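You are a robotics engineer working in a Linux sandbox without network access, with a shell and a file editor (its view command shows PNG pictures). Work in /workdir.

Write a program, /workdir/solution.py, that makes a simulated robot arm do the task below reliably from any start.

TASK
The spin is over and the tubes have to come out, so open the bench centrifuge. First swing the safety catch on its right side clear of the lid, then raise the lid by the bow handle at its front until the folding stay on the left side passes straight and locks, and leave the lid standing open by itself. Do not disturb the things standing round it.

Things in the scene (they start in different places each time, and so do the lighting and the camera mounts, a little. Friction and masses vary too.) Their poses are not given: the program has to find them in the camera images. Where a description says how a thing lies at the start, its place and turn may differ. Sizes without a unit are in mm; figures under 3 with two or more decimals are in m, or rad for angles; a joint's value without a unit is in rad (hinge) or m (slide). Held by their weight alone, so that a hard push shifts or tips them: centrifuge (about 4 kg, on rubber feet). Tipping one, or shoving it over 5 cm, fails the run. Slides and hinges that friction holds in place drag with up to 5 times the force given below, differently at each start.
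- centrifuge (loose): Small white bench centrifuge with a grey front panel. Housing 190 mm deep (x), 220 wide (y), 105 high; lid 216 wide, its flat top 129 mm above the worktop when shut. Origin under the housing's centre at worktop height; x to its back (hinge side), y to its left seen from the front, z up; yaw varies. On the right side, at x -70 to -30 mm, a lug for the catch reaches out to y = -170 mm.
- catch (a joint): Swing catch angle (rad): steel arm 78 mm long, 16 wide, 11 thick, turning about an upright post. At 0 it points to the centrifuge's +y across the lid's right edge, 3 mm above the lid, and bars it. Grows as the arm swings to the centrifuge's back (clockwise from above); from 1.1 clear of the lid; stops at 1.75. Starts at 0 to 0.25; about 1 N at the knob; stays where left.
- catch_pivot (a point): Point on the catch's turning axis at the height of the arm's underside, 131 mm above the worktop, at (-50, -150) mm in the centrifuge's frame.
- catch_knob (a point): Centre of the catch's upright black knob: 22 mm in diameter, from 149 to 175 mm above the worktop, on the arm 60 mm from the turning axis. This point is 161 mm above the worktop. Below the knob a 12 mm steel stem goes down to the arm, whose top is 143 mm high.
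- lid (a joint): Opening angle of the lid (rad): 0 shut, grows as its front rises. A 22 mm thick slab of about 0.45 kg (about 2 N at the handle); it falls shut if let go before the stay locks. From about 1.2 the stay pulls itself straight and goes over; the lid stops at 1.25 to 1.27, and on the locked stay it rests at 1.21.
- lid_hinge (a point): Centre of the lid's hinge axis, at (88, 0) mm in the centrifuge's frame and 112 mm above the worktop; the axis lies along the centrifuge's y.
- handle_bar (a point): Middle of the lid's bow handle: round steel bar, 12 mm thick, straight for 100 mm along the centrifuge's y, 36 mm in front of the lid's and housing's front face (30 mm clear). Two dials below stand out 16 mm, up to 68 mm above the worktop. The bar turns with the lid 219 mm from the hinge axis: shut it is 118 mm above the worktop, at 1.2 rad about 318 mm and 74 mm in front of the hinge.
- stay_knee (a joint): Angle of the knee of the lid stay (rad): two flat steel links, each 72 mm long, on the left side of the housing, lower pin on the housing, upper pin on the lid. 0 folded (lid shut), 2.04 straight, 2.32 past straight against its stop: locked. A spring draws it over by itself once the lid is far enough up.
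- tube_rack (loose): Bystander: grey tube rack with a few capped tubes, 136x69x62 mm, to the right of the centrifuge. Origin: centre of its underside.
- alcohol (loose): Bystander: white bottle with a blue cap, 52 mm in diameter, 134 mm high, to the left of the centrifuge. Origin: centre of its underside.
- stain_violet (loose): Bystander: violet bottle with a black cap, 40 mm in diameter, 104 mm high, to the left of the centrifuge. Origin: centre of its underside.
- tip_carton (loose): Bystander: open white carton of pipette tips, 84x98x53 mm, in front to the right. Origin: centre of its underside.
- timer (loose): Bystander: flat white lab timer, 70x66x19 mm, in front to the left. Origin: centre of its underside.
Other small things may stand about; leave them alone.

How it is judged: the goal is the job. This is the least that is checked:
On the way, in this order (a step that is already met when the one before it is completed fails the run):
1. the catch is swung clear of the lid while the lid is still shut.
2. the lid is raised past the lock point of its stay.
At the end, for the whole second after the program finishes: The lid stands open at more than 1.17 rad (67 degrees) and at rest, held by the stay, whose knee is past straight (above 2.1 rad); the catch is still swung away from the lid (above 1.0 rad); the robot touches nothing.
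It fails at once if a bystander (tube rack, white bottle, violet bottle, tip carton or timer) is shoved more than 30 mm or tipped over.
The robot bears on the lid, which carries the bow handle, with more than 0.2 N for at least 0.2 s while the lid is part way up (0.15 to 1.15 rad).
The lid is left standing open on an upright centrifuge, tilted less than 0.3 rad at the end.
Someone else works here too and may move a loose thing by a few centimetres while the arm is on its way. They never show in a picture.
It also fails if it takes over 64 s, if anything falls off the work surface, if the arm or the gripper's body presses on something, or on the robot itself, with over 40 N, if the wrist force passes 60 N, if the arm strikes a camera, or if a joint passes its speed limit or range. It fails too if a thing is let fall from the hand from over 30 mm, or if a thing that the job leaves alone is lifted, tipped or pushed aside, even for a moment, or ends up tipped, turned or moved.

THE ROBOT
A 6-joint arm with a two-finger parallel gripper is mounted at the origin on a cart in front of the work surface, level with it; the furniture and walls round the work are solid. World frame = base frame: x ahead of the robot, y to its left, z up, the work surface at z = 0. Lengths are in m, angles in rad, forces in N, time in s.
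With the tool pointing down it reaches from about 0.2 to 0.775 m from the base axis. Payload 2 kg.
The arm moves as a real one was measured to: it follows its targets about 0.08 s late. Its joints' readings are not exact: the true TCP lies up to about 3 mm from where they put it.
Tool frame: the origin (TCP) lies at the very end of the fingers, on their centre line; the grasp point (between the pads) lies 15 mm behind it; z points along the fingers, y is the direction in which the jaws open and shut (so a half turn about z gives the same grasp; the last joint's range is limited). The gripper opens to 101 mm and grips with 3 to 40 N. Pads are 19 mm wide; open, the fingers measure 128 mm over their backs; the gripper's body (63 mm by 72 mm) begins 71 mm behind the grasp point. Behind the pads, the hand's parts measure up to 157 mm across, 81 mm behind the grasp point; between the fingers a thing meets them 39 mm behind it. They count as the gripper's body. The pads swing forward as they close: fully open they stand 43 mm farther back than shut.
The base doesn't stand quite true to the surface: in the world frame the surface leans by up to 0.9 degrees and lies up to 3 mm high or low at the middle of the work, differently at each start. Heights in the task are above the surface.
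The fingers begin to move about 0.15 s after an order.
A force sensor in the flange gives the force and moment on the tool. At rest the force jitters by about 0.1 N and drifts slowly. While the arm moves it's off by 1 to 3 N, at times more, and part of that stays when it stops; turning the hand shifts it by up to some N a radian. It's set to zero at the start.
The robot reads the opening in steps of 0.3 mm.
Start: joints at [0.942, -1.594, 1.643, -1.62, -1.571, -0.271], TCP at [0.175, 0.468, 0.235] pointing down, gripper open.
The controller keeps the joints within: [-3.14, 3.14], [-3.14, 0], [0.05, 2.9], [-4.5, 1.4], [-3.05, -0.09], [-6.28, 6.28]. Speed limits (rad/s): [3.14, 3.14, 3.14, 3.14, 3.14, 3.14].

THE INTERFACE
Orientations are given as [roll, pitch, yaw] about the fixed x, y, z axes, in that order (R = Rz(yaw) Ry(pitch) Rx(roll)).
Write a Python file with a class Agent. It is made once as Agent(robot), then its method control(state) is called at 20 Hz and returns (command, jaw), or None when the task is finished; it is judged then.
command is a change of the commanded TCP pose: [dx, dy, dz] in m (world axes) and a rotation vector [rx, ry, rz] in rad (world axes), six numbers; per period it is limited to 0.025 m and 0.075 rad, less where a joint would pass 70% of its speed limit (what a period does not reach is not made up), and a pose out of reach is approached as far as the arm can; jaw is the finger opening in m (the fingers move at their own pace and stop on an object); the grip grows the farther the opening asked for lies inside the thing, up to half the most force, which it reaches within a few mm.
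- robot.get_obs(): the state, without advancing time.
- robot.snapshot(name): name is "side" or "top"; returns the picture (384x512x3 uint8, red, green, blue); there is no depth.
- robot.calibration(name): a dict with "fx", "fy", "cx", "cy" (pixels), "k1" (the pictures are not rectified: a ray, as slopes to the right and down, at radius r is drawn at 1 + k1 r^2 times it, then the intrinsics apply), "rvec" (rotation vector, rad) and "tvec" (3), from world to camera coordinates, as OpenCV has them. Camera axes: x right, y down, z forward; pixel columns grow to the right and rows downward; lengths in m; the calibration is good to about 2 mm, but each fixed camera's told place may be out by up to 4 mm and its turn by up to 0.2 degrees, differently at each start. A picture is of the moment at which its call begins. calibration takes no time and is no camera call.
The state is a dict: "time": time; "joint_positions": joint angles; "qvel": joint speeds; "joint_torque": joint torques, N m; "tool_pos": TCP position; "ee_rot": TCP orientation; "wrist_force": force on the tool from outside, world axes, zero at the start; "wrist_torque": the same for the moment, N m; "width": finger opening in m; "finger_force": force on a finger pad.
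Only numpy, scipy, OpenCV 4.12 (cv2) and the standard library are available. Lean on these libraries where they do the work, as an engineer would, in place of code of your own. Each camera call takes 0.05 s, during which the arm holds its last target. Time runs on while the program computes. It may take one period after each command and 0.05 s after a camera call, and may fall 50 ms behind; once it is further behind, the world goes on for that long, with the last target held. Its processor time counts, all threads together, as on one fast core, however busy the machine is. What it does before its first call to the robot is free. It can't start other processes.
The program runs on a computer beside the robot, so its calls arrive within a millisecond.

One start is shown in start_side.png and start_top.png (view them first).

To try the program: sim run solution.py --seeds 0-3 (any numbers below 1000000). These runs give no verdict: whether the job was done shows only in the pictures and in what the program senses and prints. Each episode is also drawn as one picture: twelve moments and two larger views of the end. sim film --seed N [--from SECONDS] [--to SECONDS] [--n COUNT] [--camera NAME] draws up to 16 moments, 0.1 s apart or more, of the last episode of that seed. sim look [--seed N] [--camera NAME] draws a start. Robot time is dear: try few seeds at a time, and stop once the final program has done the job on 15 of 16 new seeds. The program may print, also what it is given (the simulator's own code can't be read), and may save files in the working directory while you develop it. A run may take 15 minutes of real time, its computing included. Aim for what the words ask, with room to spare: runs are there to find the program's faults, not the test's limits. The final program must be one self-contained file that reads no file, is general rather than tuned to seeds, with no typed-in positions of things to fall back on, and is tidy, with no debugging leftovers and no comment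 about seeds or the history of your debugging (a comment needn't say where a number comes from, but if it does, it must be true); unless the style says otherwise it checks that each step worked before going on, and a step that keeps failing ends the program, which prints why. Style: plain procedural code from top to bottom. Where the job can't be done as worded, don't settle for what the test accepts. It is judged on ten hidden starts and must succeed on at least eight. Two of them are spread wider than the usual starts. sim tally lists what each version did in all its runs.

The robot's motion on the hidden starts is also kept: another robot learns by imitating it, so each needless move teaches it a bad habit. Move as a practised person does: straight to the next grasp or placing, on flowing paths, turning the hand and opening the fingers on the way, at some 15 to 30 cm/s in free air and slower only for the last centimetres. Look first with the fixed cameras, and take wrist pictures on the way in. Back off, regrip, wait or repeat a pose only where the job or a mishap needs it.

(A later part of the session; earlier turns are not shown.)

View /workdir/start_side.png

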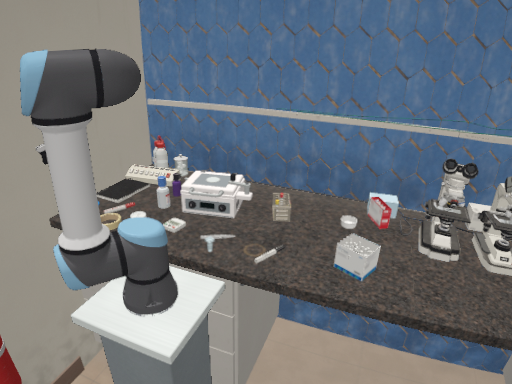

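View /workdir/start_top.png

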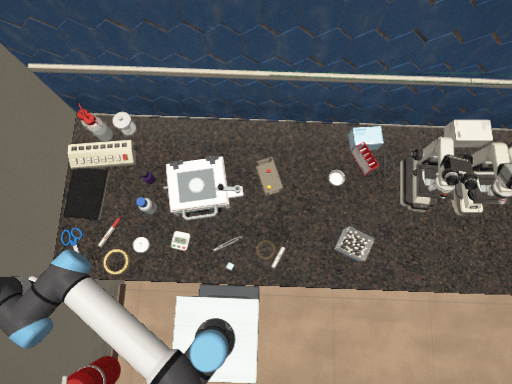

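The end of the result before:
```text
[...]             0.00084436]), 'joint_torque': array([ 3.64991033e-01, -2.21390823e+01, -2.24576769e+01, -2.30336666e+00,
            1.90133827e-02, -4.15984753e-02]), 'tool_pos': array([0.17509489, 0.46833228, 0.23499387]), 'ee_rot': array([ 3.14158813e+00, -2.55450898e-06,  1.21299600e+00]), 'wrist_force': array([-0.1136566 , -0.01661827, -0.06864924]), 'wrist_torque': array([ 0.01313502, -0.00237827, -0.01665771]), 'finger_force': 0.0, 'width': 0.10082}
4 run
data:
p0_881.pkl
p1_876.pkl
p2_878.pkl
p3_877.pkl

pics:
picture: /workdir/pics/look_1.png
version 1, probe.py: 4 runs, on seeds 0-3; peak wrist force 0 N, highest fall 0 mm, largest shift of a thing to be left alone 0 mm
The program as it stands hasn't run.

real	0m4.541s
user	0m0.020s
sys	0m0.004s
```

```bash
cd /workdir; cat > v.py <<'E'
import pickle,glob,cv2,numpy as np
from scipy.spatial.transform import Rotation as R
rows=[]
for f in sorted(glob.glob('data/*.pkl')):
    d=pickle.load(open(f,'rb')); r=[]
    for n in('top','side'):
        im,c=d[n]; Rm=R.from_rotvec(c['rvec']).as_matrix(); print(f,n,-Rm.T@c['tvec'])
        x,y=(140,125) if n=='top' else (150,135)
        r.append(cv2.resize(im[y:y+115,x:x+140,::-1],None,fx=5,fy=5,interpolation=cv2.INTER_CUBIC))
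    rows.append(np.hstack(r))
cv2.imwrite('a.png',np.vstack(rows[:2]));cv2.imwrite('b.png',np.vstack(rows[2:4]))
E
python3 v.py
```

View /workdir/a.png

View /workdir/b.png

View /workdir/pics/look_1.png

```text
data/p0_881.pkl top [ 0.23716498 -0.12743692  1.42236386]
data/p0_881.pkl side [-0.59463831 -0.51043643  0.68807549]
data/p1_876.pkl top [ 0.25451712 -0.10632479  1.40290946]
data/p1_876.pkl side [-0.61468959 -0.50782321  0.6777534 ]
data/p2_878.pkl top [ 0.23532077 -0.11929162  1.41254322]
data/p2_878.pkl side [-0.62534544 -0.50952872  0.67089924]
data/p3_877.pkl top [ 0.27377564 -0.10490928  1.4003043 ]
data/p3_877.pkl side [-0.58853765 -0.49637123  0.71513256]
```

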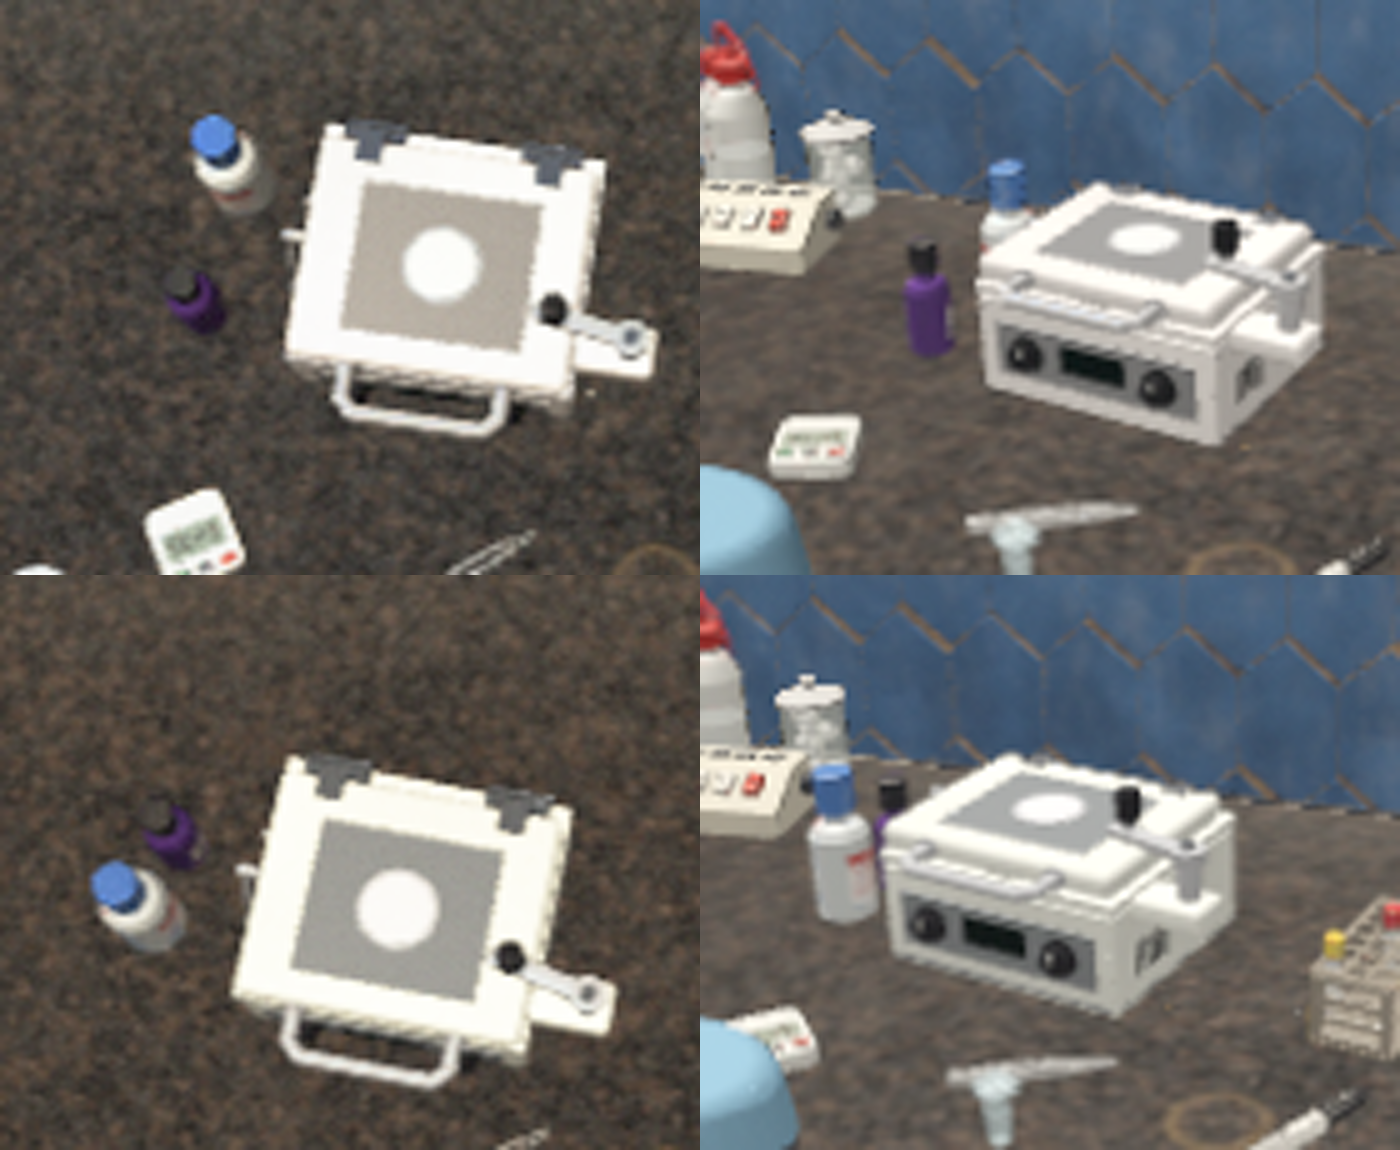

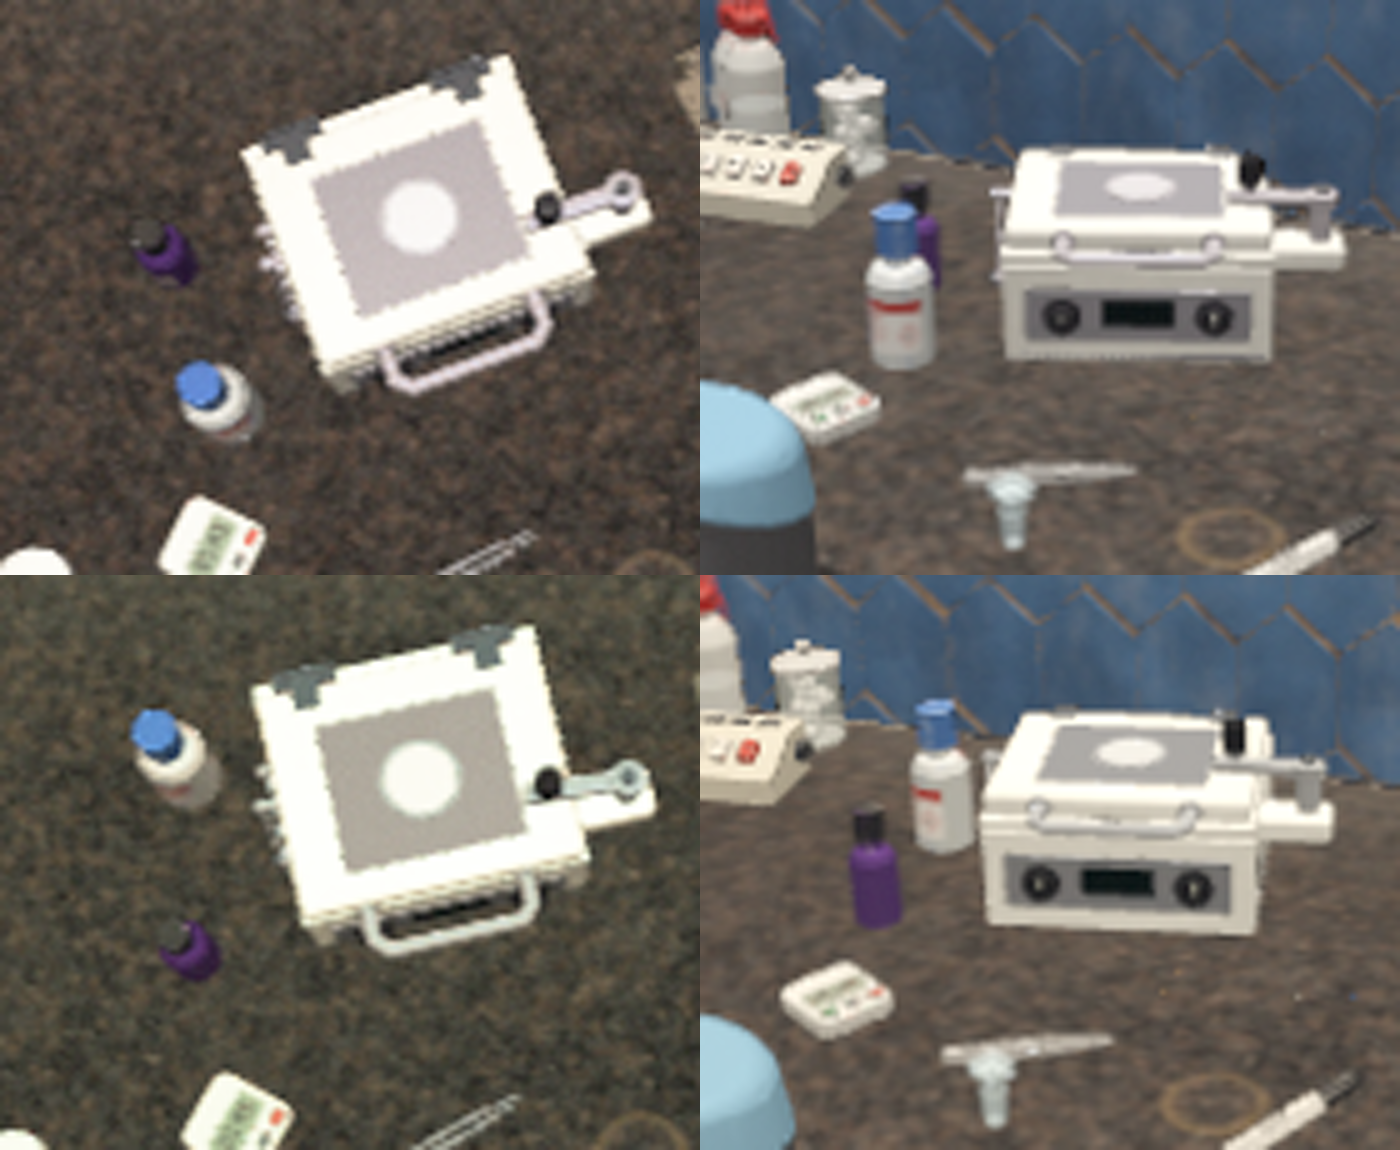

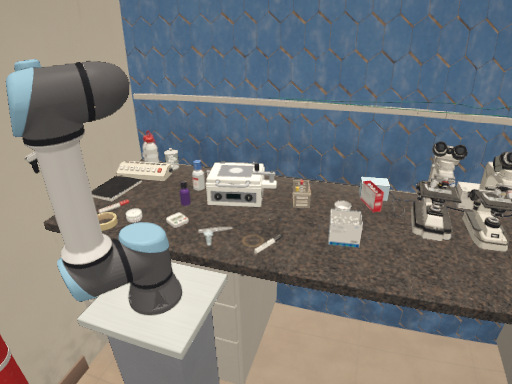

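```bash
cd /workdir; cat > v2.py <<'E'
import pickle,glob,cv2,numpy as np
from scipy.spatial.transform import Rotation as R
def proj(c,P):
    Q=P@R.from_rotvec(c['rvec']).as_matrix().T+c['tvec']
    s=Q[...,:2]/Q[...,2:]; s=s*(1+c['k1']*(s**2).sum(-1,keepdims=True))
    return s*[c['fx'],c['fy']]+[c['cx'],c['cy']]
if __name__=='__main__':
  rows=[]
  for f in sorted(glob.glob('data/*.pkl')):
    d=pickle.load(open(f,'rb')); r=[]
    for n in('top','side'):
        im,c=d[n]
        X,Y=np.meshgrid(0.75-np.arange(450)*.001,0.35-np.arange(500)*.001,indexing='ij')
        uv=proj(c,np.stack([X,Y,X*0+.129],-1)).astype('f4')
        o=cv2.remap(im[...,::-1].copy(),uv[...,0],uv[...,1],cv2.INTER_CUBIC)
        for i in range(0,500,50): o[i:i+1,::4]=(0,0,255); o[::4,i:i+1]=(0,0,255)
        r.append(o)
    rows.append(np.vstack(r))
  cv2.imwrite('a.png',np.hstack(rows))
E
python3 v2.py
```

View /workdir/a.png

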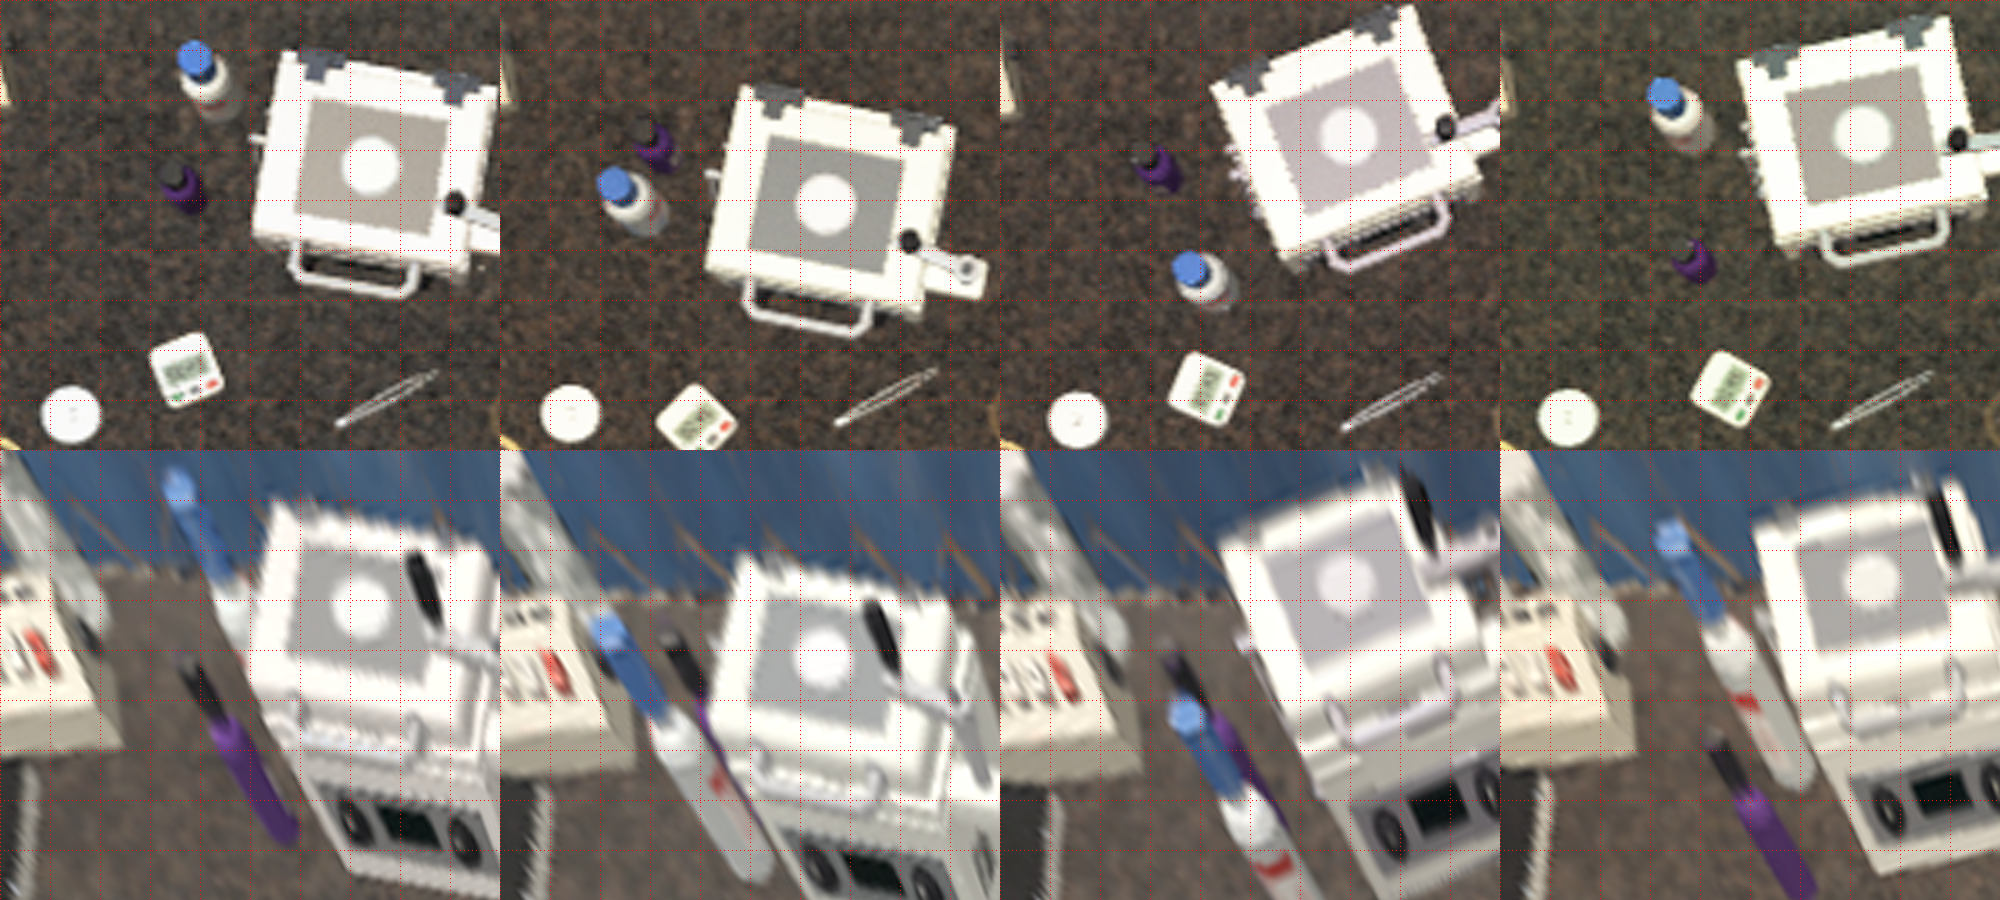

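```bash
cd /workdir; cat > v3.py <<'E'
import pickle,glob,cv2,numpy as np
from v2 import proj
from scipy.optimize import minimize
from scipy.ndimage import map_coordinates
def W(p,P):
    c,s=np.cos(p[3]),np.sin(p[3]); return P@np.array([[c,s,0],[-s,c,0],[0,0,1]])+p[:3]
def samp(g,uv): return map_coordinates(g,[uv[...,1],uv[...,0]],order=1)
t=np.linspace(-.055,.055,23); a=np.linspace(0,6.28,40)
def edges(hx,hy,r):
    P=[];N=[]
    for s in(1,-1):
        P+=[[s*hx,u,.129] for u in t];N+=[[s,0,0]]*23
        P+=[[u,s*hy,.129] for u in t];N+=[[0,s,0]]*23
    P+=[[r*np.cos(u),r*np.sin(u),.129] for u in a];N+=[[-np.cos(u),-np.sin(u),0] for u in a]
    return np.array(P),np.array(N)
init=[(.585,-.02,-.17),(.546,.023,-.2),(.615,.002,.38),(.617,-.012,.22)]
T=[];F=[];S=[]
for f,i in zip(sorted(glob.glob('data/p*.pkl')),init):
    d=pickle.load(open(f,'rb')); ps={}
    for n in('top','side'):
        im,c=d[n]; g=cv2.GaussianBlur(im.astype('f4').mean(2),(0,0),.7)
        def cost(v):
            P,N=edges(*v[3:]/1e3);p=np.array([v[0]/1e3,v[1]/1e3,0,v[2]/100]);e=.003 if n=='top' else .005
            return -np.clip(samp(g,proj(c,W(p,P+e*N)))-samp(g,proj(c,W(p,P-e*N))),-60,90).mean()
        r=minimize(cost,[i[0]*1e3,i[1]*1e3,i[2]*100,60,70,30],method='Powell');print(n,r.x.round(1),r.fun)
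        ps[n]=np.array([r.x[0]/1e3,r.x[1]/1e3,0,r.x[2]/100])
    def view(n,P):
        uv=proj(d[n][1],W(ps[n],P)).astype('f4');return cv2.remap(d[n][0][...,::-1].copy(),uv[...,0],uv[...,1],cv2.INTER_CUBIC)
    X,Y=np.meshgrid(.15-np.arange(700)*.0005,.2-np.arange(800)*.0005,indexing='ij')
    T.append(view('top',np.stack([X,Y,X*0+.129],-1)))
    Z,Y=np.meshgrid(.15-np.arange(350)*.0005,.2-np.arange(800)*.0005,indexing='ij')
    F.append(view('side',np.stack([Z*0-.09,Y,Z],-1)))
o=np.vstack([np.mean(T,0),np.mean(F,0)]).astype('u1')
for i in range(0,1100,100): o[i:i+1,::4]=(0,0,255); o[::4,i:i+1]=(0,0,255)
cv2.imwrite('a.png',o)
E
python3 v3.py
```

View /workdir/a.png

```text
top [584.  -20.5 -17.1  58.5  69.1  28.6] -43.683342
side [590.2 -13.7 -16.   60.1  72.1  28.6] -41.251858
top [545.7  24.4 -19.9  58.4  69.2  29.6] -53.835495
side [539.2  25.  -18.   58.4  70.4  28.2] -40.567398
top [613.8   1.7  38.3  58.2  68.6  28.3] -32.80682
side [612.3   2.4  37.2  57.1  68.8  27.6] -31.741404
top [615.4 -12.4  21.2  57.6  68.3  27.9] -47.178978
side [615.6 -20.6  25.1  58.1  66.8  27.3] -34.75037
```

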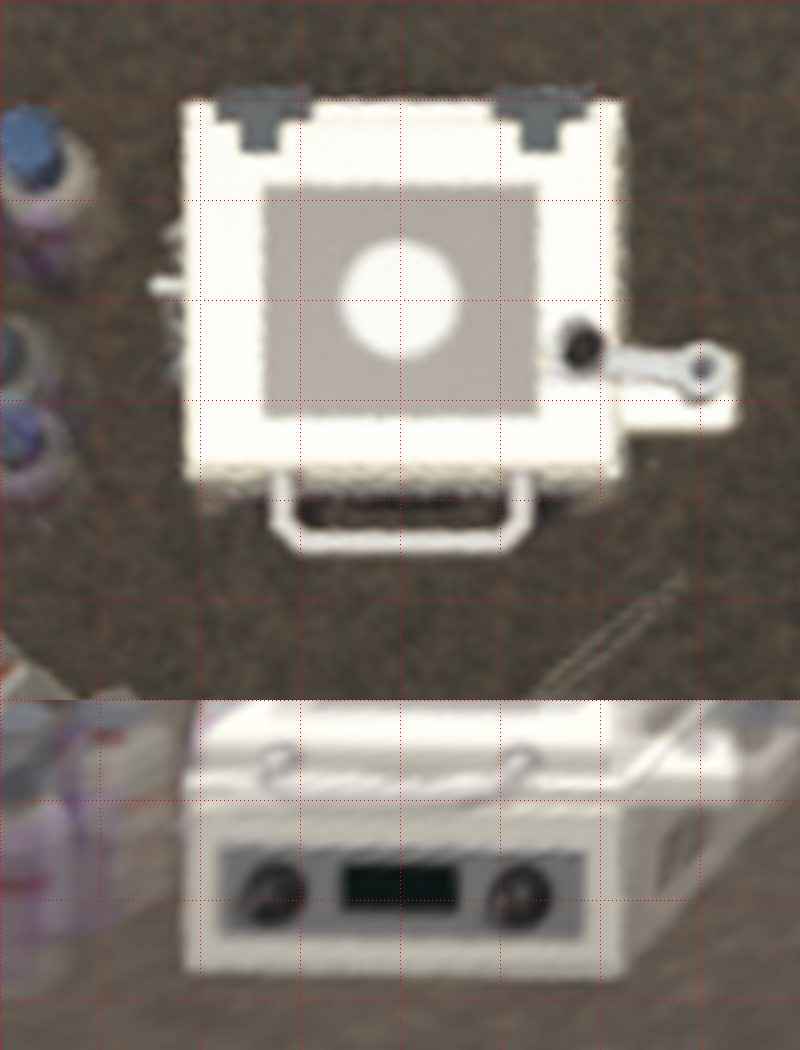

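```bash
cd /workdir; cat > vis.py <<'E'
import cv2
import numpy as np
from scipy.ndimage import map_coordinates
from scipy.optimize import least_squares
from scipy.spatial.transform import Rotation

cv2.setNumThreads(1)

# The centrifuge in its own frame. A pose of it is [x, y, z, yaw] in the world.
LID_TOP = 0.129
PANEL_X, PANEL_HALF, DISC_RADIUS = -0.012, (0.0585, 0.069), 0.029
PIVOT = np.array([-0.050, -0.150, 0.0])
CATCH_RADIUS = 0.060
HINGE = np.array([0.088, 0.0, 0.112])
BAR = np.array([-0.131, 0.0, 0.118])
CAMERAS = ("top", "side")
CELL = 0.004


def to_world(pose, points):
    c, s = np.cos(pose[3]), np.sin(pose[3])
    return np.asarray(points) @ np.array([[c, s, 0], [-s, c, 0], [0, 0, 1]]) + pose[:3]


def knob_at(angle, height):
    return PIVOT + [CATCH_RADIUS * np.sin(angle), CATCH_RADIUS * np.cos(angle), height]


def project(camera, points):
    seen = points @ camera["R"].T + camera["tvec"]
    slope = seen[..., :2] / seen[..., 2:]
    slope = slope * (1 + camera["k1"] * (slope ** 2).sum(-1, keepdims=True))
    return slope * [camera["fx"], camera["fy"]] + [camera["cx"], camera["cy"]] + camera["shift"]


def sample(image, pixels):
    return map_coordinates(image, [pixels[..., 1], pixels[..., 0]], order=1, mode="nearest")


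def model_edges(name):
    """Points on the edges one camera sees, each with its direction from dark to bright."""
    hx, hy = PANEL_HALF
    lines = []
    for s in (1, -1):
        lines += [((PANEL_X + s * hx, -0.06, LID_TOP), (PANEL_X + s * hx, 0.06, LID_TOP), (s, 0, 0)),
                  ((PANEL_X - 0.05, s * hy, LID_TOP), (PANEL_X + 0.05, s * hy, LID_TOP), (0, s, 0))]
        if name == "top":
            lines += [((BAR[0] + s * 0.006, -0.04, BAR[2]), (BAR[0] + s * 0.006, 0.04, BAR[2]), (-s, 0, 0)),
                      ((0.0, s * 0.110, 0.105), (0.085, s * 0.110, 0.105), (0, -s, 0))]
        else:
            lines += [((-0.096, -0.08, 0.050 + s * 0.023), (-0.096, 0.08, 0.050 + s * 0.023), (0, 0, s)),
                      ((-0.096, s * 0.092, 0.035), (-0.096, s * 0.092, 0.065), (0, s, 0)),
                      ((-0.097, -0.022, 0.053 + s * 0.012), (-0.097, 0.022, 0.053 + s * 0.012), (0, 0, s)),
                      ((-0.097, s * 0.029, 0.047), (-0.097, s * 0.029, 0.059), (0, s, 0))]
    rows = []
    for k,(a, b, normal) in enumerate(lines):
        along = np.subtract(b, a)
        length = np.linalg.norm(along)
        rows += [(p, along / length, normal,(k,0,0)) for p in np.linspace(a, b, int(length / 0.006) + 1)]
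    for turn in np.linspace(0, 2 * np.pi, 28, endpoint=False):
        c, s = np.cos(turn), np.sin(turn)
        rows.append(((PANEL_X + DISC_RADIUS * c, DISC_RADIUS * s, LID_TOP), (-s, c, 0), (-c, -s, 0),(20+int(((turn+.78)%6.283)/1.571),0,0)))
    return np.array(rows, float).transpose(1, 0, 2)


EDGES = {name: model_edges(name) for name in CAMERAS}


def lid_template(yaw, half):
    """The centrifuge from above, in cells on the lid's plane (rows along x, columns along y)."""
    grid = np.arange(-half, half + 1) * CELL
    gx, gy = np.meshgrid(grid, grid, indexing="ij")
    x, y = np.cos(yaw) * gx + np.sin(yaw) * gy, np.cos(yaw) * gy - np.sin(yaw) * gx
    drawn = np.zeros(x.shape, np.float32)
    drawn[(abs(x) < 0.095) & (abs(y) < 0.110)] = 1
    drawn[(abs(x + 0.050) < 0.020) & (abs(y + 0.140) < 0.030)] = 1
    drawn[(abs(x - BAR[0]) < 0.006) & (abs(y) < 0.060)] = 1
    drawn[(abs(x - PANEL_X) < PANEL_HALF[0]) & (abs(y) < PANEL_HALF[1])] = 0.55
    drawn[np.hypot(x - PANEL_X, y) < DISC_RADIUS] = 1
    return cv2.GaussianBlur(drawn, (0, 0), 0.8)


def match_lid(camera, image, centre, span, yaws, half):
    """Best rough pose within span of centre, by correlation on the lid's plane."""
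    cells = np.round(np.divide(span, CELL)).astype(int)
    gx, gy = np.meshgrid(*[np.arange(-n - half, n + half + 1) * CELL for n in cells], indexing="ij")
    pixels = project(camera, np.stack([gx, gy, np.full_like(gx, LID_TOP)], -1) + centre)
    plan = cv2.remap(image, pixels.astype(np.float32), None, cv2.INTER_LINEAR)
    best, pose = -2.0, None
    for yaw in yaws:
        _, score, _, (col, row) = cv2.minMaxLoc(cv2.matchTemplate(plan, lid_template(yaw, half), cv2.TM_CCOEFF_NORMED))
        if score > best:
            best, pose = score, np.r_[centre + np.r_[np.array([row, col]) - cells, 0] * CELL, yaw]
    return pose


def find_edges(name, camera, image, pose, reach):
    """For each model edge point, the strongest step of the right sign within reach pixels."""
    points, along, across, ids = EDGES[name]
    pixels = project(camera, to_world(pose, points))
    tangent = project(camera, to_world(pose, points + 0.001 * along)) - pixels
    bright = project(camera, to_world(pose, points + 0.001 * across)) - pixels
    normal = tangent[:, ::-1] * [1, -1] / np.linalg.norm(tangent, axis=1, keepdims=True)
    normal *= np.sign((normal * bright).sum(1, keepdims=True))
    offsets = np.arange(-reach, reach + 0.01, 0.125)
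    line = pixels[:, None] + offsets[:, None] * normal[:, None]
    step = sample(image, line + 0.7 * normal[:, None]) - sample(image, line - 0.7 * normal[:, None])
    peak = step.argmax(1)
    good = (step.max(1) > 12) & (peak > 0) & (peak < len(offsets) - 1)
    return points[good], normal[good], line[np.arange(len(peak)), peak][good], ids[good,0]


def fit_pose(cameras, images, pose, first):
    """Fit the model's edges to the pictures; returns the pose and each camera's share of matched edges.

    The first fit also finds the height and each camera's small picture shift; later fits keep those.
    """
    names = list(images)
    free = [0, 1, 2, 3] if first else [0, 1, 3]
    values = np.r_[pose, np.zeros(2 * len(names))]
    free += list(range(4, len(values))) if first else []

    def misses(values, found):
        return [((project(cameras[name], to_world(values, points)) + values[4 + 2 * i:6 + 2 * i] - pixels) * normal).sum(1)
                for i, (name, (points, normal, pixels,_)) in enumerate(zip(names, found))]

    def residuals(chosen, found):
        trial = values.copy()
        trial[free] = chosen
        return np.concatenate(misses(trial, found) + [0.25 * trial[4:], [60 * trial[2]]])

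    for reach in (3.0, 2.0, 1.5):
        found = [find_edges(name, cameras[name], images[name], values, reach) for name in names]
        values[free] = least_squares(residuals, values[free], args=(found,), loss="soft_l1", f_scale=0.3,
                                     x_scale="jac", max_nfev=8).x
        shares = {name: (abs(miss) < 0.7).sum() / EDGES[name].shape[1]
                  for name, miss in zip(names, misses(values, found))}
        global LAST; LAST={n:(f[3],m) for n,f,m in zip(names,found,misses(values,found))}
        for i, name in enumerate(names):
            cameras[name]["shift"] += values[4 + 2 * i:6 + 2 * i]
        values[4:] = 0
    return values[:4], shares
E
python3 - <<'E'
import re
s=open('/workdir/vis.py').read()
# keep the prior on the total shift
s=s.replace("[0.25 * trial[4:], [60 * trial[2]]])","[0.25 * (trial[4:] + np.concatenate([cameras[n]['shift'] for n in names])), [60 * trial[2]]])")
open('/workdir/vis.py','w').write(s)
E
cat > t1.py <<'E'
import pickle,glob,time,vis
from vis import *
acc={}
for f in sorted(glob.glob('data/p*.pkl')):
    d=pickle.load(open(f,'rb'))
    cams={n:dict(d[n][1],R=Rotation.from_rotvec(d[n][1]['rvec']).as_matrix(),shift=np.zeros(2)) for n in CAMERAS}
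    ims={n:cv2.GaussianBlur(d[n][0].astype('f4').mean(2),(0,0),.5) for n in CAMERAS}
    t=time.process_time()
    p0=match_lid(cams['top'],ims['top'],np.array([.55,0,0]),(.25,.4),np.arange(-1,1.01,.1),40);t1=time.process_time()
    p,sh=fit_pose(cams,ims,p0,True);t2=time.process_time()
    print(p0.round(3),p.round(4),sh,[c['shift'].round(2) for c in cams.values()],t1-t,t2-t1)
    for n,(i,m) in vis.LAST.items():
        for k in np.unique(i): acc.setdefault((n,int(k)),[]).append(round(float(np.median(m[i==k])),2))
    q0=match_lid(cams['side'],ims['side'],p[:3]+[.02,.03,0],(.08,.08),p[3]+np.arange(-.25,.3,.1),22)
    print('  side',(q0-p).round(4),(fit_pose(cams,{'side':ims['side']},q0,False)[0]-p).round(4))
for k,v in acc.items():print(k,v,np.mean(v).round(2))
E
python3 t1.py
```

```text
[ 0.59  -0.024  0.    -0.2  ] [ 0.5927 -0.0259  0.0041 -0.1717] {'top': np.float64(0.9506172839506173), 'side': np.float64(0.8578947368421053)} [array([-0.83, -0.51]), array([-1.79, -0.28])] 0.02601776 0.020308007000000017
  side [-0.008 -0.002  0.    -0.05 ] [-0.     -0.0002  0.     -0.0031]
[ 0.554  0.02   0.    -0.2  ] [ 0.555   0.02    0.0087 -0.1973] {'top': np.float64(0.9259259259259259), 'side': np.float64(0.8894736842105263)} [array([-0.26, -0.14]), array([-0.95,  2.27])] 0.021598217999999947 0.018948258000000107
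  side [-0.008 -0.002  0.    -0.05 ] [-0.     -0.0001  0.     -0.0021]
[0.618 0.004 0.    0.4  ] [ 0.6257  0.008  -0.0028  0.3807] {'top': np.float64(0.9691358024691358), 'side': np.float64(0.8421052631578947)} [array([ 0.44, -0.02]), array([ 0.04, -0.41])] 0.021197117999999904 0.017719857000000117
  side [-0.016  0.006  0.     0.25 ] [ 0.     -0.0002  0.     -0.0056]
[ 0.622 -0.012  0.     0.2  ] [ 0.6409 -0.0123 -0.0029  0.2117] {'top': np.float64(0.9938271604938271), 'side': np.float64(0.9210526315789473)} [array([-0.69,  3.33]), array([0.38, 0.86])] 0.02154690799999992 0.018578187000000135
  side [-0.016  0.01   0.     0.25 ] [ 0.     -0.0001  0.     -0.0014]
('top', 0) [0.23, 0.24, 0.1, 0.25] 0.2
('top', 1) [0.13, -0.0, 0.1, 0.11] 0.08
('top', 2) [-0.13, -0.13, -0.15, -0.12] -0.13
('top', 3) [0.6, 0.69, 0.17, 0.38] 0.46
('top', 4) [0.01, 0.13, -0.02, 0.01] 0.03
('top', 5) [-0.02, 0.12, 0.14, 0.14] 0.1
('top', 6) [-0.14, -0.37, -0.17, -0.13] -0.2
('top', 7) [0.28, 0.63, 0.11, 0.23] 0.31
('top', 20) [0.0, 0.26, -0.0, -0.01] 0.06
('top', 21) [-0.14, 0.13, -0.23, -0.24] -0.12
('top', 22) [-0.37, 0.12, -0.5, -0.5] -0.31
('top', 23) [-0.24, 0.25, -0.26, -0.14] -0.1
('side', 0) [0.11, 0.13, 0.15, 0.37] 0.19
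('side', 1) [-0.11, -0.01, -0.02, -0.01] -0.04
('side', 2) [0.25, 0.22, 0.74, 0.14] 0.34
('side', 3) [-0.04, 0.02, -0.14, -0.4] -0.14
('side', 4) [-0.24, -0.21, -0.31, -0.11] -0.22
('side', 5) [-0.54, -0.41, -0.12, -0.21] -0.32
('side', 6) [-0.13, -0.27, -0.18, 0.12] -0.12
('side', 7) [-0.6, -0.64, 0.01, -0.12] -0.34
('side', 8) [0.11, 0.2, 0.05, -0.02] 0.08
('side', 9) [-0.01, -0.05, -0.16, 0.01] -0.05
('side', 10) [-0.02, 0.08, -0.32, 0.11] -0.04
('side', 11) [0.05, 0.21, -0.14, -0.17] -0.01
('side', 20) [0.26, 0.24, 0.22, 0.25] 0.24
('side', 21) [-0.01, 0.37, -0.13, -0.12] 0.03
('side', 22) [-0.26, -0.11, -0.46, -0.49] -0.33
('side', 23) [-0.48, -0.49, -0.13, -0.37] -0.37
```

```bash
cd /workdir; cat > solution.py <<'E'
"""Open the bench centrifuge: swing the catch clear by its knob, then raise the lid onto its stay."""
from types import SimpleNamespace

import cv2
import numpy as np
from scipy.interpolate import BSpline
from scipy.ndimage import map_coordinates
from scipy.optimize import least_squares
from scipy.spatial.transform import Rotation

cv2.setNumThreads(1)

# The centrifuge in its own frame (m, rad). A pose, of it or of the hand, is [x, y, z, yaw] in the world.
LID_TOP = 0.129
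PANEL = np.array([-0.012, 0.0, LID_TOP])    # centre of the grey panel on the lid and of its white disc
PANEL_HALF = (0.0585, 0.069)
DISC_RADIUS = 0.029
PIVOT = np.array([-0.050, -0.150, 0.0])
CATCH_RADIUS, KNOB_WIDTH, KNOB_TOP = 0.060, 0.022, 0.175
HINGE = np.array([0.088, 0.0, 0.112])
BAR = np.array([-0.131, 0.0, 0.118])
BAR_WIDTH = 0.012

# Vision.
CAMERAS = ("top", "side")
CELL = 0.004            # grid of the rough search
MIN_SHARE = 0.5         # share of the model's edges that a trusted fit must match

# Motion.
PERIOD = 0.05
SPEED, SLOW, ACCEL = 0.28, 0.06, 0.7
TURN_RATE = 1.3
UP = np.array([0.0, 0.0, 1.0])
KNOB_TIP_HEIGHT = 0.153
BAR_DEPTH = 0.017       # how far the finger tips reach below the bar's centre
KNOB_JAW, BAR_JAW = 0.052, 0.029
CATCH_OPEN = 1.5
TRIES = 3


class Failed(Exception):
    """A step did not work."""


# ---------------------------------------------------------------- geometry

def to_world(pose, points):
    c, s = np.cos(pose[3]), np.sin(pose[3])
    return np.asarray(points) @ np.array([[c, s, 0], [-s, c, 0], [0, 0, 1]]) + pose[:3]


def direction(pose, vector):
    return to_world(pose, vector) - pose[:3]


def knob_at(angle, height):
    return PIVOT + [CATCH_RADIUS * np.sin(angle), CATCH_RADIUS * np.cos(angle), height]


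def bar_at(angle):
    return HINGE + Rotation.from_rotvec([0, angle, 0]).apply(BAR - HINGE)


def hand_at_knob(pose, angle):
    """Hand pointing down on the knob, its jaws along the catch's arm."""
    return np.r_[to_world(pose, knob_at(angle, KNOB_TIP_HEIGHT)), pose[3] - angle]


def hand_at_bar(pose, angle):
    """Hand pointing down on the bar, its jaws across it."""
    return np.r_[to_world(pose, bar_at(angle) - BAR_DEPTH * UP), pose[3] - np.pi / 2]


# ---------------------------------------------------------------- vision

def model_edges(name):
    """Points on the edges that one camera sees, with each edge's direction and its dark-to-bright direction."""
    hx, hy = PANEL_HALF
    lines = []
    for s in (1, -1):
        lines += [(PANEL + (s * hx, -0.06, 0), PANEL + (s * hx, 0.06, 0), (s, 0, 0)),
                  (PANEL + (-0.05, s * hy, 0), PANEL + (0.05, s * hy, 0), (0, s, 0))]
        if name == "top":       # the handle bar and the housing's sides
            lines += [(BAR + (s * 0.006, -0.04, 0), BAR + (s * 0.006, 0.04, 0), (-s, 0, 0)),
                      ((0.0, s * 0.111, 0.105), (0.085, s * 0.111, 0.105), (0, -s, 0))]
        else:                   # the grey front panel and its display
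            lines += [((-0.096, -0.08, 0.050 + s * 0.023), (-0.096, 0.08, 0.050 + s * 0.023), (0, 0, s)),
                      ((-0.096, s * 0.092, 0.035), (-0.096, s * 0.092, 0.065), (0, s, 0)),
                      ((-0.097, -0.022, 0.053 + s * 0.012), (-0.097, 0.022, 0.053 + s * 0.012), (0, 0, s)),
                      ((-0.097, s * 0.029, 0.047), (-0.097, s * 0.029, 0.059), (0, s, 0))]
    rows = []
    for start, end, bright in lines:
        along = np.subtract(end, start)
        length = np.linalg.norm(along)
        rows += [(point, along / length, bright) for point in np.linspace(start, end, int(length / 0.006) + 1)]
    for turn in np.linspace(0, 2 * np.pi, 28, endpoint=False):
        c, s = np.cos(turn), np.sin(turn)
        rows.append((PANEL + (DISC_RADIUS * c, DISC_RADIUS * s, 0.0015), (-s, c, 0), (-c, -s, 0)))
    return np.array(rows, float).transpose(1, 0, 2)


EDGES = {name: model_edges(name) for name in CAMERAS}


def read_camera(robot, name):
    camera = SimpleNamespace(name=name, bias=np.zeros(4), **robot.calibration(name))
    camera.rotation = Rotation.from_rotvec(camera.rvec).as_matrix()
    camera.place = -camera.rotation.T @ camera.tvec
    return camera


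def picture(robot, name):
    return cv2.GaussianBlur(robot.snapshot(name).astype(np.float32).mean(2), (0, 0), 0.5)


def project(camera, points):
    seen = points @ camera.rotation.T + camera.tvec
    slope = seen[..., :2] / seen[..., 2:]
    slope = slope * (1 + camera.k1 * (slope ** 2).sum(-1, keepdims=True))
    return slope * [camera.fx, camera.fy] + [camera.cx, camera.cy]


def sample(image, pixels):
    return map_coordinates(image, [pixels[..., 1], pixels[..., 0]], order=1, mode="nearest")


def lid_template(yaw, half):
    """The centrifuge from above, in cells on the lid's plane (rows along x, columns along y)."""
    grid = np.arange(-half, half + 1) * CELL
    gx, gy = np.meshgrid(grid, grid, indexing="ij")
    x, y = np.cos(yaw) * gx + np.sin(yaw) * gy, np.cos(yaw) * gy - np.sin(yaw) * gx
    drawn = np.zeros(x.shape, np.float32)
    drawn[(abs(x) < 0.095) & (abs(y) < 0.110)] = 1
    drawn[(abs(x + 0.050) < 0.020) & (abs(y + 0.140) < 0.030)] = 1
    drawn[(abs(x - BAR[0]) < 0.006) & (abs(y) < 0.060)] = 1
    drawn[(abs(x - PANEL[0]) < PANEL_HALF[0]) & (abs(y) < PANEL_HALF[1])] = 0.55
    drawn[np.hypot(x - PANEL[0], y) < DISC_RADIUS] = 1
    return cv2.GaussianBlur(drawn, (0, 0), 0.8)


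def match_lid(camera, image, centre, span, yaws, half):
    """Best rough pose within span of centre, by correlation on the lid's plane."""
    cells = np.round(np.divide(span, CELL)).astype(int)
    gx, gy = np.meshgrid(*[np.arange(-n - half, n + half + 1) * CELL for n in cells], indexing="ij")
    pixels = project(camera, np.stack([gx, gy, np.full_like(gx, LID_TOP)], -1) + centre)
    plan = cv2.remap(image, pixels.astype(np.float32), None, cv2.INTER_LINEAR)
    best, pose = -2.0, None
    for yaw in yaws:
        scores = cv2.matchTemplate(plan, lid_template(yaw, half), cv2.TM_CCOEFF_NORMED)
        _, score, _, (column, row) = cv2.minMaxLoc(scores)
        if score > best:
            best, pose = score, np.r_[centre + np.r_[[row, column] - cells, 0] * CELL, yaw]
    return pose


def find_edges(camera, image, pose, reach):
    """For each model edge point, the strongest step of the right sign within reach pixels."""
    points, along, across = EDGES[camera.name]
    pixels = project(camera, to_world(pose, points))
    tangent = project(camera, to_world(pose, points + 0.001 * along)) - pixels
    bright = project(camera, to_world(pose, points + 0.001 * across)) - pixels
    normal = tangent[:, ::-1] * [1, -1] / np.linalg.norm(tangent, axis=1, keepdims=True)
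    normal *= np.sign((normal * bright).sum(1, keepdims=True))
    offsets = np.arange(-reach, reach + 0.01, 0.125)
    line = pixels[:, None] + offsets[:, None] * normal[:, None]
    step = sample(image, line + 0.7 * normal[:, None]) - sample(image, line - 0.7 * normal[:, None])
    peak = step.argmax(1)
    good = (step.max(1) > 12) & (peak > 0) & (peak < len(offsets) - 1)
    return points[good], normal[good], line[np.arange(len(peak)), peak][good]


def fit_pose(camera, image, pose):
    """Refine x, y and yaw on the picture's edges; returns the pose and the share of edges matched."""
    def misses(free, points, normal, pixels):
        trial = np.insert(free, 2, pose[2])
        return ((project(camera, to_world(trial, points)) - pixels) * normal).sum(1)

    free = pose[[0, 1, 3]]
    for reach in (3.0, 2.0, 1.5):
        found = find_edges(camera, image, np.insert(free, 2, pose[2]), reach)
        if len(found[0]) < 20:
            return pose, 0.0
        free = least_squares(misses, free, args=found, loss="soft_l1", f_scale=0.3, x_scale="jac", max_nfev=8).x
    return np.insert(free, 2, pose[2]), (abs(misses(free, *found)) < 0.7).sum() / EDGES[camera.name].shape[1]


def refit_pose(camera, image, guess):
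    """Fit at the guess and at the best match round it, and keep the better."""
    rough = match_lid(camera, image, guess[:3], (0.08, 0.08), guess[3] + np.arange(-2, 3) * 0.1, 21)
    return max((fit_pose(camera, image, start) for start in (guess, rough)), key=lambda fit: fit[1])


def catch_angle(camera, image, pose):
    """The angle at which the black knob shows darkest."""
    angles = np.arange(-0.1, 0.6, 0.01)
    ring = [(0.007 * np.cos(a), 0.007 * np.sin(a), dz) for a in np.arange(8) * np.pi / 4 for dz in (0, -0.012)]
    spots = np.array([knob_at(angle, KNOB_TOP - 0.004) for angle in angles])[:, None] + ring
    brightness = sample(image, project(camera, to_world(pose, spots))).mean(1)
    return max(0.0, angles[brightness.argmin()])


def survey(rig):
    """Find the centrifuge and its catch, and note how far each camera's own reading is from the joint one."""
    top, side = rig.cameras["top"], rig.cameras["side"]
    top_image, side_image = picture(rig.robot, "top"), picture(rig.robot, "side")
    rough = match_lid(top, top_image, np.array([0.5, 0.0, 0.0]), (0.3, 0.5), np.arange(-1.2, 1.21, 0.1), 40)
    top_pose, share = fit_pose(top, top_image, rough)
    if share < MIN_SHARE:
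        raise Failed("the top camera does not show the shut centrifuge")
    side_pose, share = refit_pose(side, side_image, top_pose)
    views = [(top, top_pose)] + ([(side, side_pose)] if share >= MIN_SHARE else [])

    # The point nearest to both lines of sight, drawn toward the known height of the worktop.
    weights, pulls = np.outer(UP, UP), np.zeros(3)
    for camera, pose in views:
        ray = to_world(pose, PANEL) - camera.place
        across = np.eye(3) - np.outer(ray, ray) / (ray @ ray)
        weights, pulls = weights + across, pulls + across @ pose[:3]
    rig.pose = np.r_[np.linalg.solve(weights, pulls), top_pose[3]]
    for camera, pose in views:
        camera.bias = rig.pose - pose
    rig.catch = catch_angle(top, top_image, top_pose)


def has_moved(rig, name):
    """Take one picture and follow the centrifuge if someone has moved it."""
    camera = rig.cameras[name]
    pose, share = refit_pose(camera, picture(rig.robot, name), rig.pose - camera.bias)
    change = pose + camera.bias - rig.pose
    if share < MIN_SHARE or (np.linalg.norm(change[:2]) < 0.004 and abs(change[3]) < 0.04):
        return False
    rig.pose = rig.pose + change
    return True


# ---------------------------------------------------------------- motion

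def move(rig, hand):
    """One control period toward a hand pose."""
    change = hand - rig.hand
    change = change / max(1.0, np.linalg.norm(change[:3]) / 0.024, abs(change[3]) / 0.073)
    rig.hand = rig.hand + change
    yield np.r_[change[:3], 0.0, 0.0, change[3]], rig.jaw


def hold(rig, seconds):
    for _ in range(round(seconds / PERIOD)):
        yield from move(rig, rig.hand)


def force(rig):
    return np.asarray(rig.state["wrist_force"])


def raised(hand, height):
    return hand + [0, 0, height, 0]


def smooth_path(corners):
    """Hand poses along a curve that rounds the given corners, and the distance along it to each."""
    count = len(corners)
    degree = min(2, count - 1)
    knots = np.r_[[0] * degree, np.linspace(0, 1, count - degree + 1), [1] * degree]
    poses = BSpline(knots, np.array(corners), degree)(np.linspace(0, 1, 200))
    steps = np.diff(poses, axis=0)
    lengths = np.maximum(np.linalg.norm(steps[:, :3], axis=1), abs(steps[:, 3]) * SPEED / TURN_RATE)
    return poses, np.r_[0, np.cumsum(lengths)]


def pose_along(path, distance):
    poses, distances = path
    return np.array([np.interp(distance, distances, column) for column in poses.T])


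def next_speed(speed, left, top, end):
    """Speed up at ACCEL toward top, and brake in time to be at end when nothing is left."""
    return min(top, speed + ACCEL * PERIOD, np.sqrt(end ** 2 + 2 * ACCEL * max(left, 0.0)))


def reach(rig, goal, entry, looks, leave=0.0, jaw=None):
    """Fly to goal() and come down on it from entry above, following the centrifuge with the side camera.

    looks are the distances from the goal at which a picture is taken; leave is how far to rise first.
    """
    looks, speed, rest_force = list(looks), 0.0, force(rig)
    corners = [raised(rig.hand, leave), raised(rig.hand, leave + 0.025)] if leave else []
    while True:
        path = smooth_path([rig.hand] + corners + [raised(goal(), entry + 0.04), raised(goal(), entry - 0.02), goal()])
        length, done, moved = path[1][-1], 0.0, False
        while done < length and not moved:
            left = length - done
            speed = min(next_speed(speed, left - 0.025, SPEED, SLOW * 1.5), next_speed(speed, left, SPEED, 0.02))
            done += speed * PERIOD
            if jaw is not None and done > leave:
                rig.jaw = jaw
            yield from move(rig, pose_along(path, done))
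            if left > entry:
                rest_force = force(rig)
            elif np.linalg.norm(force(rig) - rest_force) > 10.0:
                raise Failed("the fingers met something on the way down")
            if looks and left < looks[0]:
                looks.pop(0)
                moved = has_moved(rig, "side")
                done += 0 if moved else speed * PERIOD
        if not moved:
            return
        corners, leave = [], 0.0


def give_way(push, deadband, gain=0.00008):
    """How far to yield in one period to a force along one axis."""
    return np.clip(gain * (push - np.clip(push, -deadband, deadband)), -0.001, 0.001)


def grip(rig, width, what):
    """Close on a thing of known width, centring the hand on it by feel."""
    axis = np.array([np.sin(rig.hand[3]), -np.cos(rig.hand[3]), 0.0])
    rig.jaw = width - 0.005
    yield from hold(rig, 0.15)
    rest_force, held = force(rig), 0
    for _ in range(40):
        push = (force(rig) - rest_force) @ axis
        shift = np.r_[give_way(push, 1.0) * axis, 0.0]
        rig.pose = rig.pose + shift
        yield from move(rig, rig.hand + shift)
        held = held + 1 if holding(rig, width) else 0
        if held >= 2 and abs(push) < 3.0:
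            return
        if rig.state["width"] < width - 0.004:
            break
    raise Failed(f"the fingers did not close on the {what} (opening {rig.state['width'] * 1000:.0f} mm)")


def holding(rig, width):
    return abs(rig.state["width"] - width) < 0.003 and rig.state["finger_force"] > 3.0


def let_go(rig, jaw, width):
    """Open the fingers and wait until they are off the thing."""
    rig.jaw = jaw
    for _ in range(20):
        yield from move(rig, rig.hand)
        if rig.state["width"] > width + 0.008:
            return


# ---------------------------------------------------------------- the job

def swing_catch(rig):
    """Take the knob and carry it round the post, turning the hand with it."""
    rig.jaw = KNOB_JAW
    yield from reach(rig, lambda: hand_at_knob(rig.pose, rig.catch), 0.05, (0.35, 0.18, 0.07))
    rest_force = force(rig)
    yield from grip(rig, KNOB_WIDTH, "knob")
    rate = 0.0
    while rig.catch < CATCH_OPEN:
        rate = min(TURN_RATE, rate + 5.0 * PERIOD, np.sqrt(0.04 + 8.0 * (CATCH_OPEN - rig.catch)))
        rig.catch = min(CATCH_OPEN, rig.catch + rate * PERIOD)
        outward = direction(rig.pose, [np.sin(rig.catch), np.cos(rig.catch), 0.0])
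        rig.pose[:3] += give_way((force(rig) - rest_force) @ outward, 2.0) * outward
        yield from move(rig, hand_at_knob(rig.pose, rig.catch))
        if not holding(rig, KNOB_WIDTH):
            raise Failed("the knob slipped out of the fingers")
    yield from let_go(rig, 0.040, KNOB_WIDTH)


def raise_lid(rig):
    yield from reach(rig, lambda: hand_at_bar(rig.pose, 0.0), 0.06, (0.12,), leave=0.025, jaw=BAR_JAW)
    rest_force = force(rig)
    yield from grip(rig, BAR_WIDTH, "handle")
    radius = np.linalg.norm(BAR - HINGE)
    angle, speed = 0.0, 0.0
    while angle < 1.30:
        speed = next_speed(speed, (1.16 - angle) * radius, 0.18, 0.025)
        angle += speed * PERIOD / radius
        outward = direction(rig.pose, bar_at(angle) - HINGE) / radius
        forward = direction(rig.pose, bar_at(angle + np.pi / 2) - HINGE) / radius
        rig.pose[:3] += give_way((force(rig) - rest_force) @ outward, 3.0) * outward
        rig.angle = angle
        yield from move(rig, hand_at_bar(rig.pose, angle))
        if angle > 1.16 and (force(rig) - rest_force) @ forward < -5:
            break
    while angle > 1.15:
        angle -= 0.025 * PERIOD / radius
        rig.angle = angle
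        yield from move(rig, hand_at_bar(rig.pose, angle))
        if (force(rig) - rest_force) @ forward > 4:
            break
    yield from let_go(rig, BAR_JAW, BAR_WIDTH)
    for _ in range(10):
        yield from move(rig, raised(rig.hand, 0.005))


def open_centrifuge(rig):
    try:
        survey(rig)
        yield from swing_catch(rig)
        yield from raise_lid(rig)
    except Failed as reason:
        print("Stopped:", reason)


class Agent:
    def __init__(self, robot):
        state = robot.get_obs()
        self.rig = SimpleNamespace(robot=robot, state=state, jaw=state["width"], pose=None, catch=None,
                                   hand=np.r_[state["tool_pos"], state["ee_rot"][2]],
                                   cameras={name: read_camera(robot, name) for name in CAMERAS})
        self.steps = open_centrifuge(self.rig)

    def control(self, state):
        self.rig.state = state
        return next(self.steps, None)
E
cat > wrap.txt <<'E'


# ---- dev logging
import pickle as _p, os as _os
_A=Agent
class _R:
    def __init__(s,r,log): s.r=r; s.log=log
    def __getattr__(s,n): return getattr(s.r,n)
    def snapshot(s,n):
        t=s.r.get_obs()['time']; im=s.r.snapshot(n); s.log['pics'].append((t,n,im)); return im
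_hm=has_moved
def has_moved(rig,name):
    p=rig.pose.copy(); m=_hm(rig,name)
    if m: print('moved',round(rig.state['time'],2),(rig.pose-p).round(4))
    return m
class Agent(_A):
    def __init__(s,robot):
        s.log={'pics':[],'rows':[],'cal':{n:robot.calibration(n) for n in CAMERAS}}
        super().__init__(_R(robot,s.log))
    def control(s,st):
        out=super().control(st); r=s.rig
        g=s.steps; names=[]
        while g is not None and getattr(g,'gi_code',None): names.append(g.gi_code.co_name); g=g.gi_yieldfrom
        s.log['rows'].append(dict(st=st,hand=r.hand.copy(),jaw=r.jaw,pose=None if r.pose is None else r.pose.copy(),catch=r.catch,angle=getattr(r,'angle',0),ph='/'.join(n for n in names[1:] if n not in('move','attempt'))))
        if out is None:
            k='%04d'%(abs(s.log['cal']['top']['tvec'][0])*1e6%1e4)
            p0=s.log['rows'][0]['pose']
            if p0 is not None: print('log',k,'T',round(st['time'],2),'pose',p0.round(3),'catch',round(s.log['rows'][0]['catch'],2),'drift',(r.pose-p0).round(4))
            for n in CAMERAS: r.robot.snapshot(n)
            _p.dump(s.log,open('/workdir/logs/%s.pkl'%k,'wb'))
        return out
E
cat > dev.sh <<'E'
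cd /workdir; mkdir -p logs; cat solution.py wrap.txt > dev.py; sim run dev.py --seeds $1
E
cat > show.py <<'E'
import pickle,sys,numpy as np
np.set_printoptions(precision=1,suppress=True,linewidth=200,floatmode='fixed')
L=pickle.load(open('logs/%s.pkl'%sys.argv[1],'rb'))
t0=float(sys.argv[2]) if len(sys.argv)>2 else 0;t1=float(sys.argv[3]) if len(sys.argv)>3 else 99
p0=L['rows'][0]['pose']
for r in L['rows']:
    s=r['st']
    if not t0<=s['time']<=t1: continue
    c,n=np.cos(p0[3]),np.sin(p0[3]);M=np.array([[c,n,0],[-n,c,0],[0,0,1]])
    print('%.2f'%s['time'],r['ph'][-18:],M@(s['tool_pos']-p0[:3])*1e3,'F',M@s['wrist_force'],'w%.1f ff%.1f'%(s['width']*1e3,s['finger_force']),'d',M@(r['pose']-p0)[:3]*1e3,'c%.2f a%.3f'%(r['catch'],r['angle']))
E
bash dev.sh 0
```

```text
seed 0: ran (13.15 s)
  peaks (forces smoothed over 0.04 s; joint_speed as a share of its limit): {'wrist_N': 39.07, 'joint_speed': 0.39}
  printed:
    moved 6.1 [ 0.0045  0.0048  0.     -0.0047]
    log 5730 T 11.75 pose [ 0.556  0.023 -0.001 -0.197] catch 0.19 drift [-0.0085  0.0011  0.0065 -0.0047]
seed 0 drawn, picture: /workdir/pics/film_5_0.png
1 run
```

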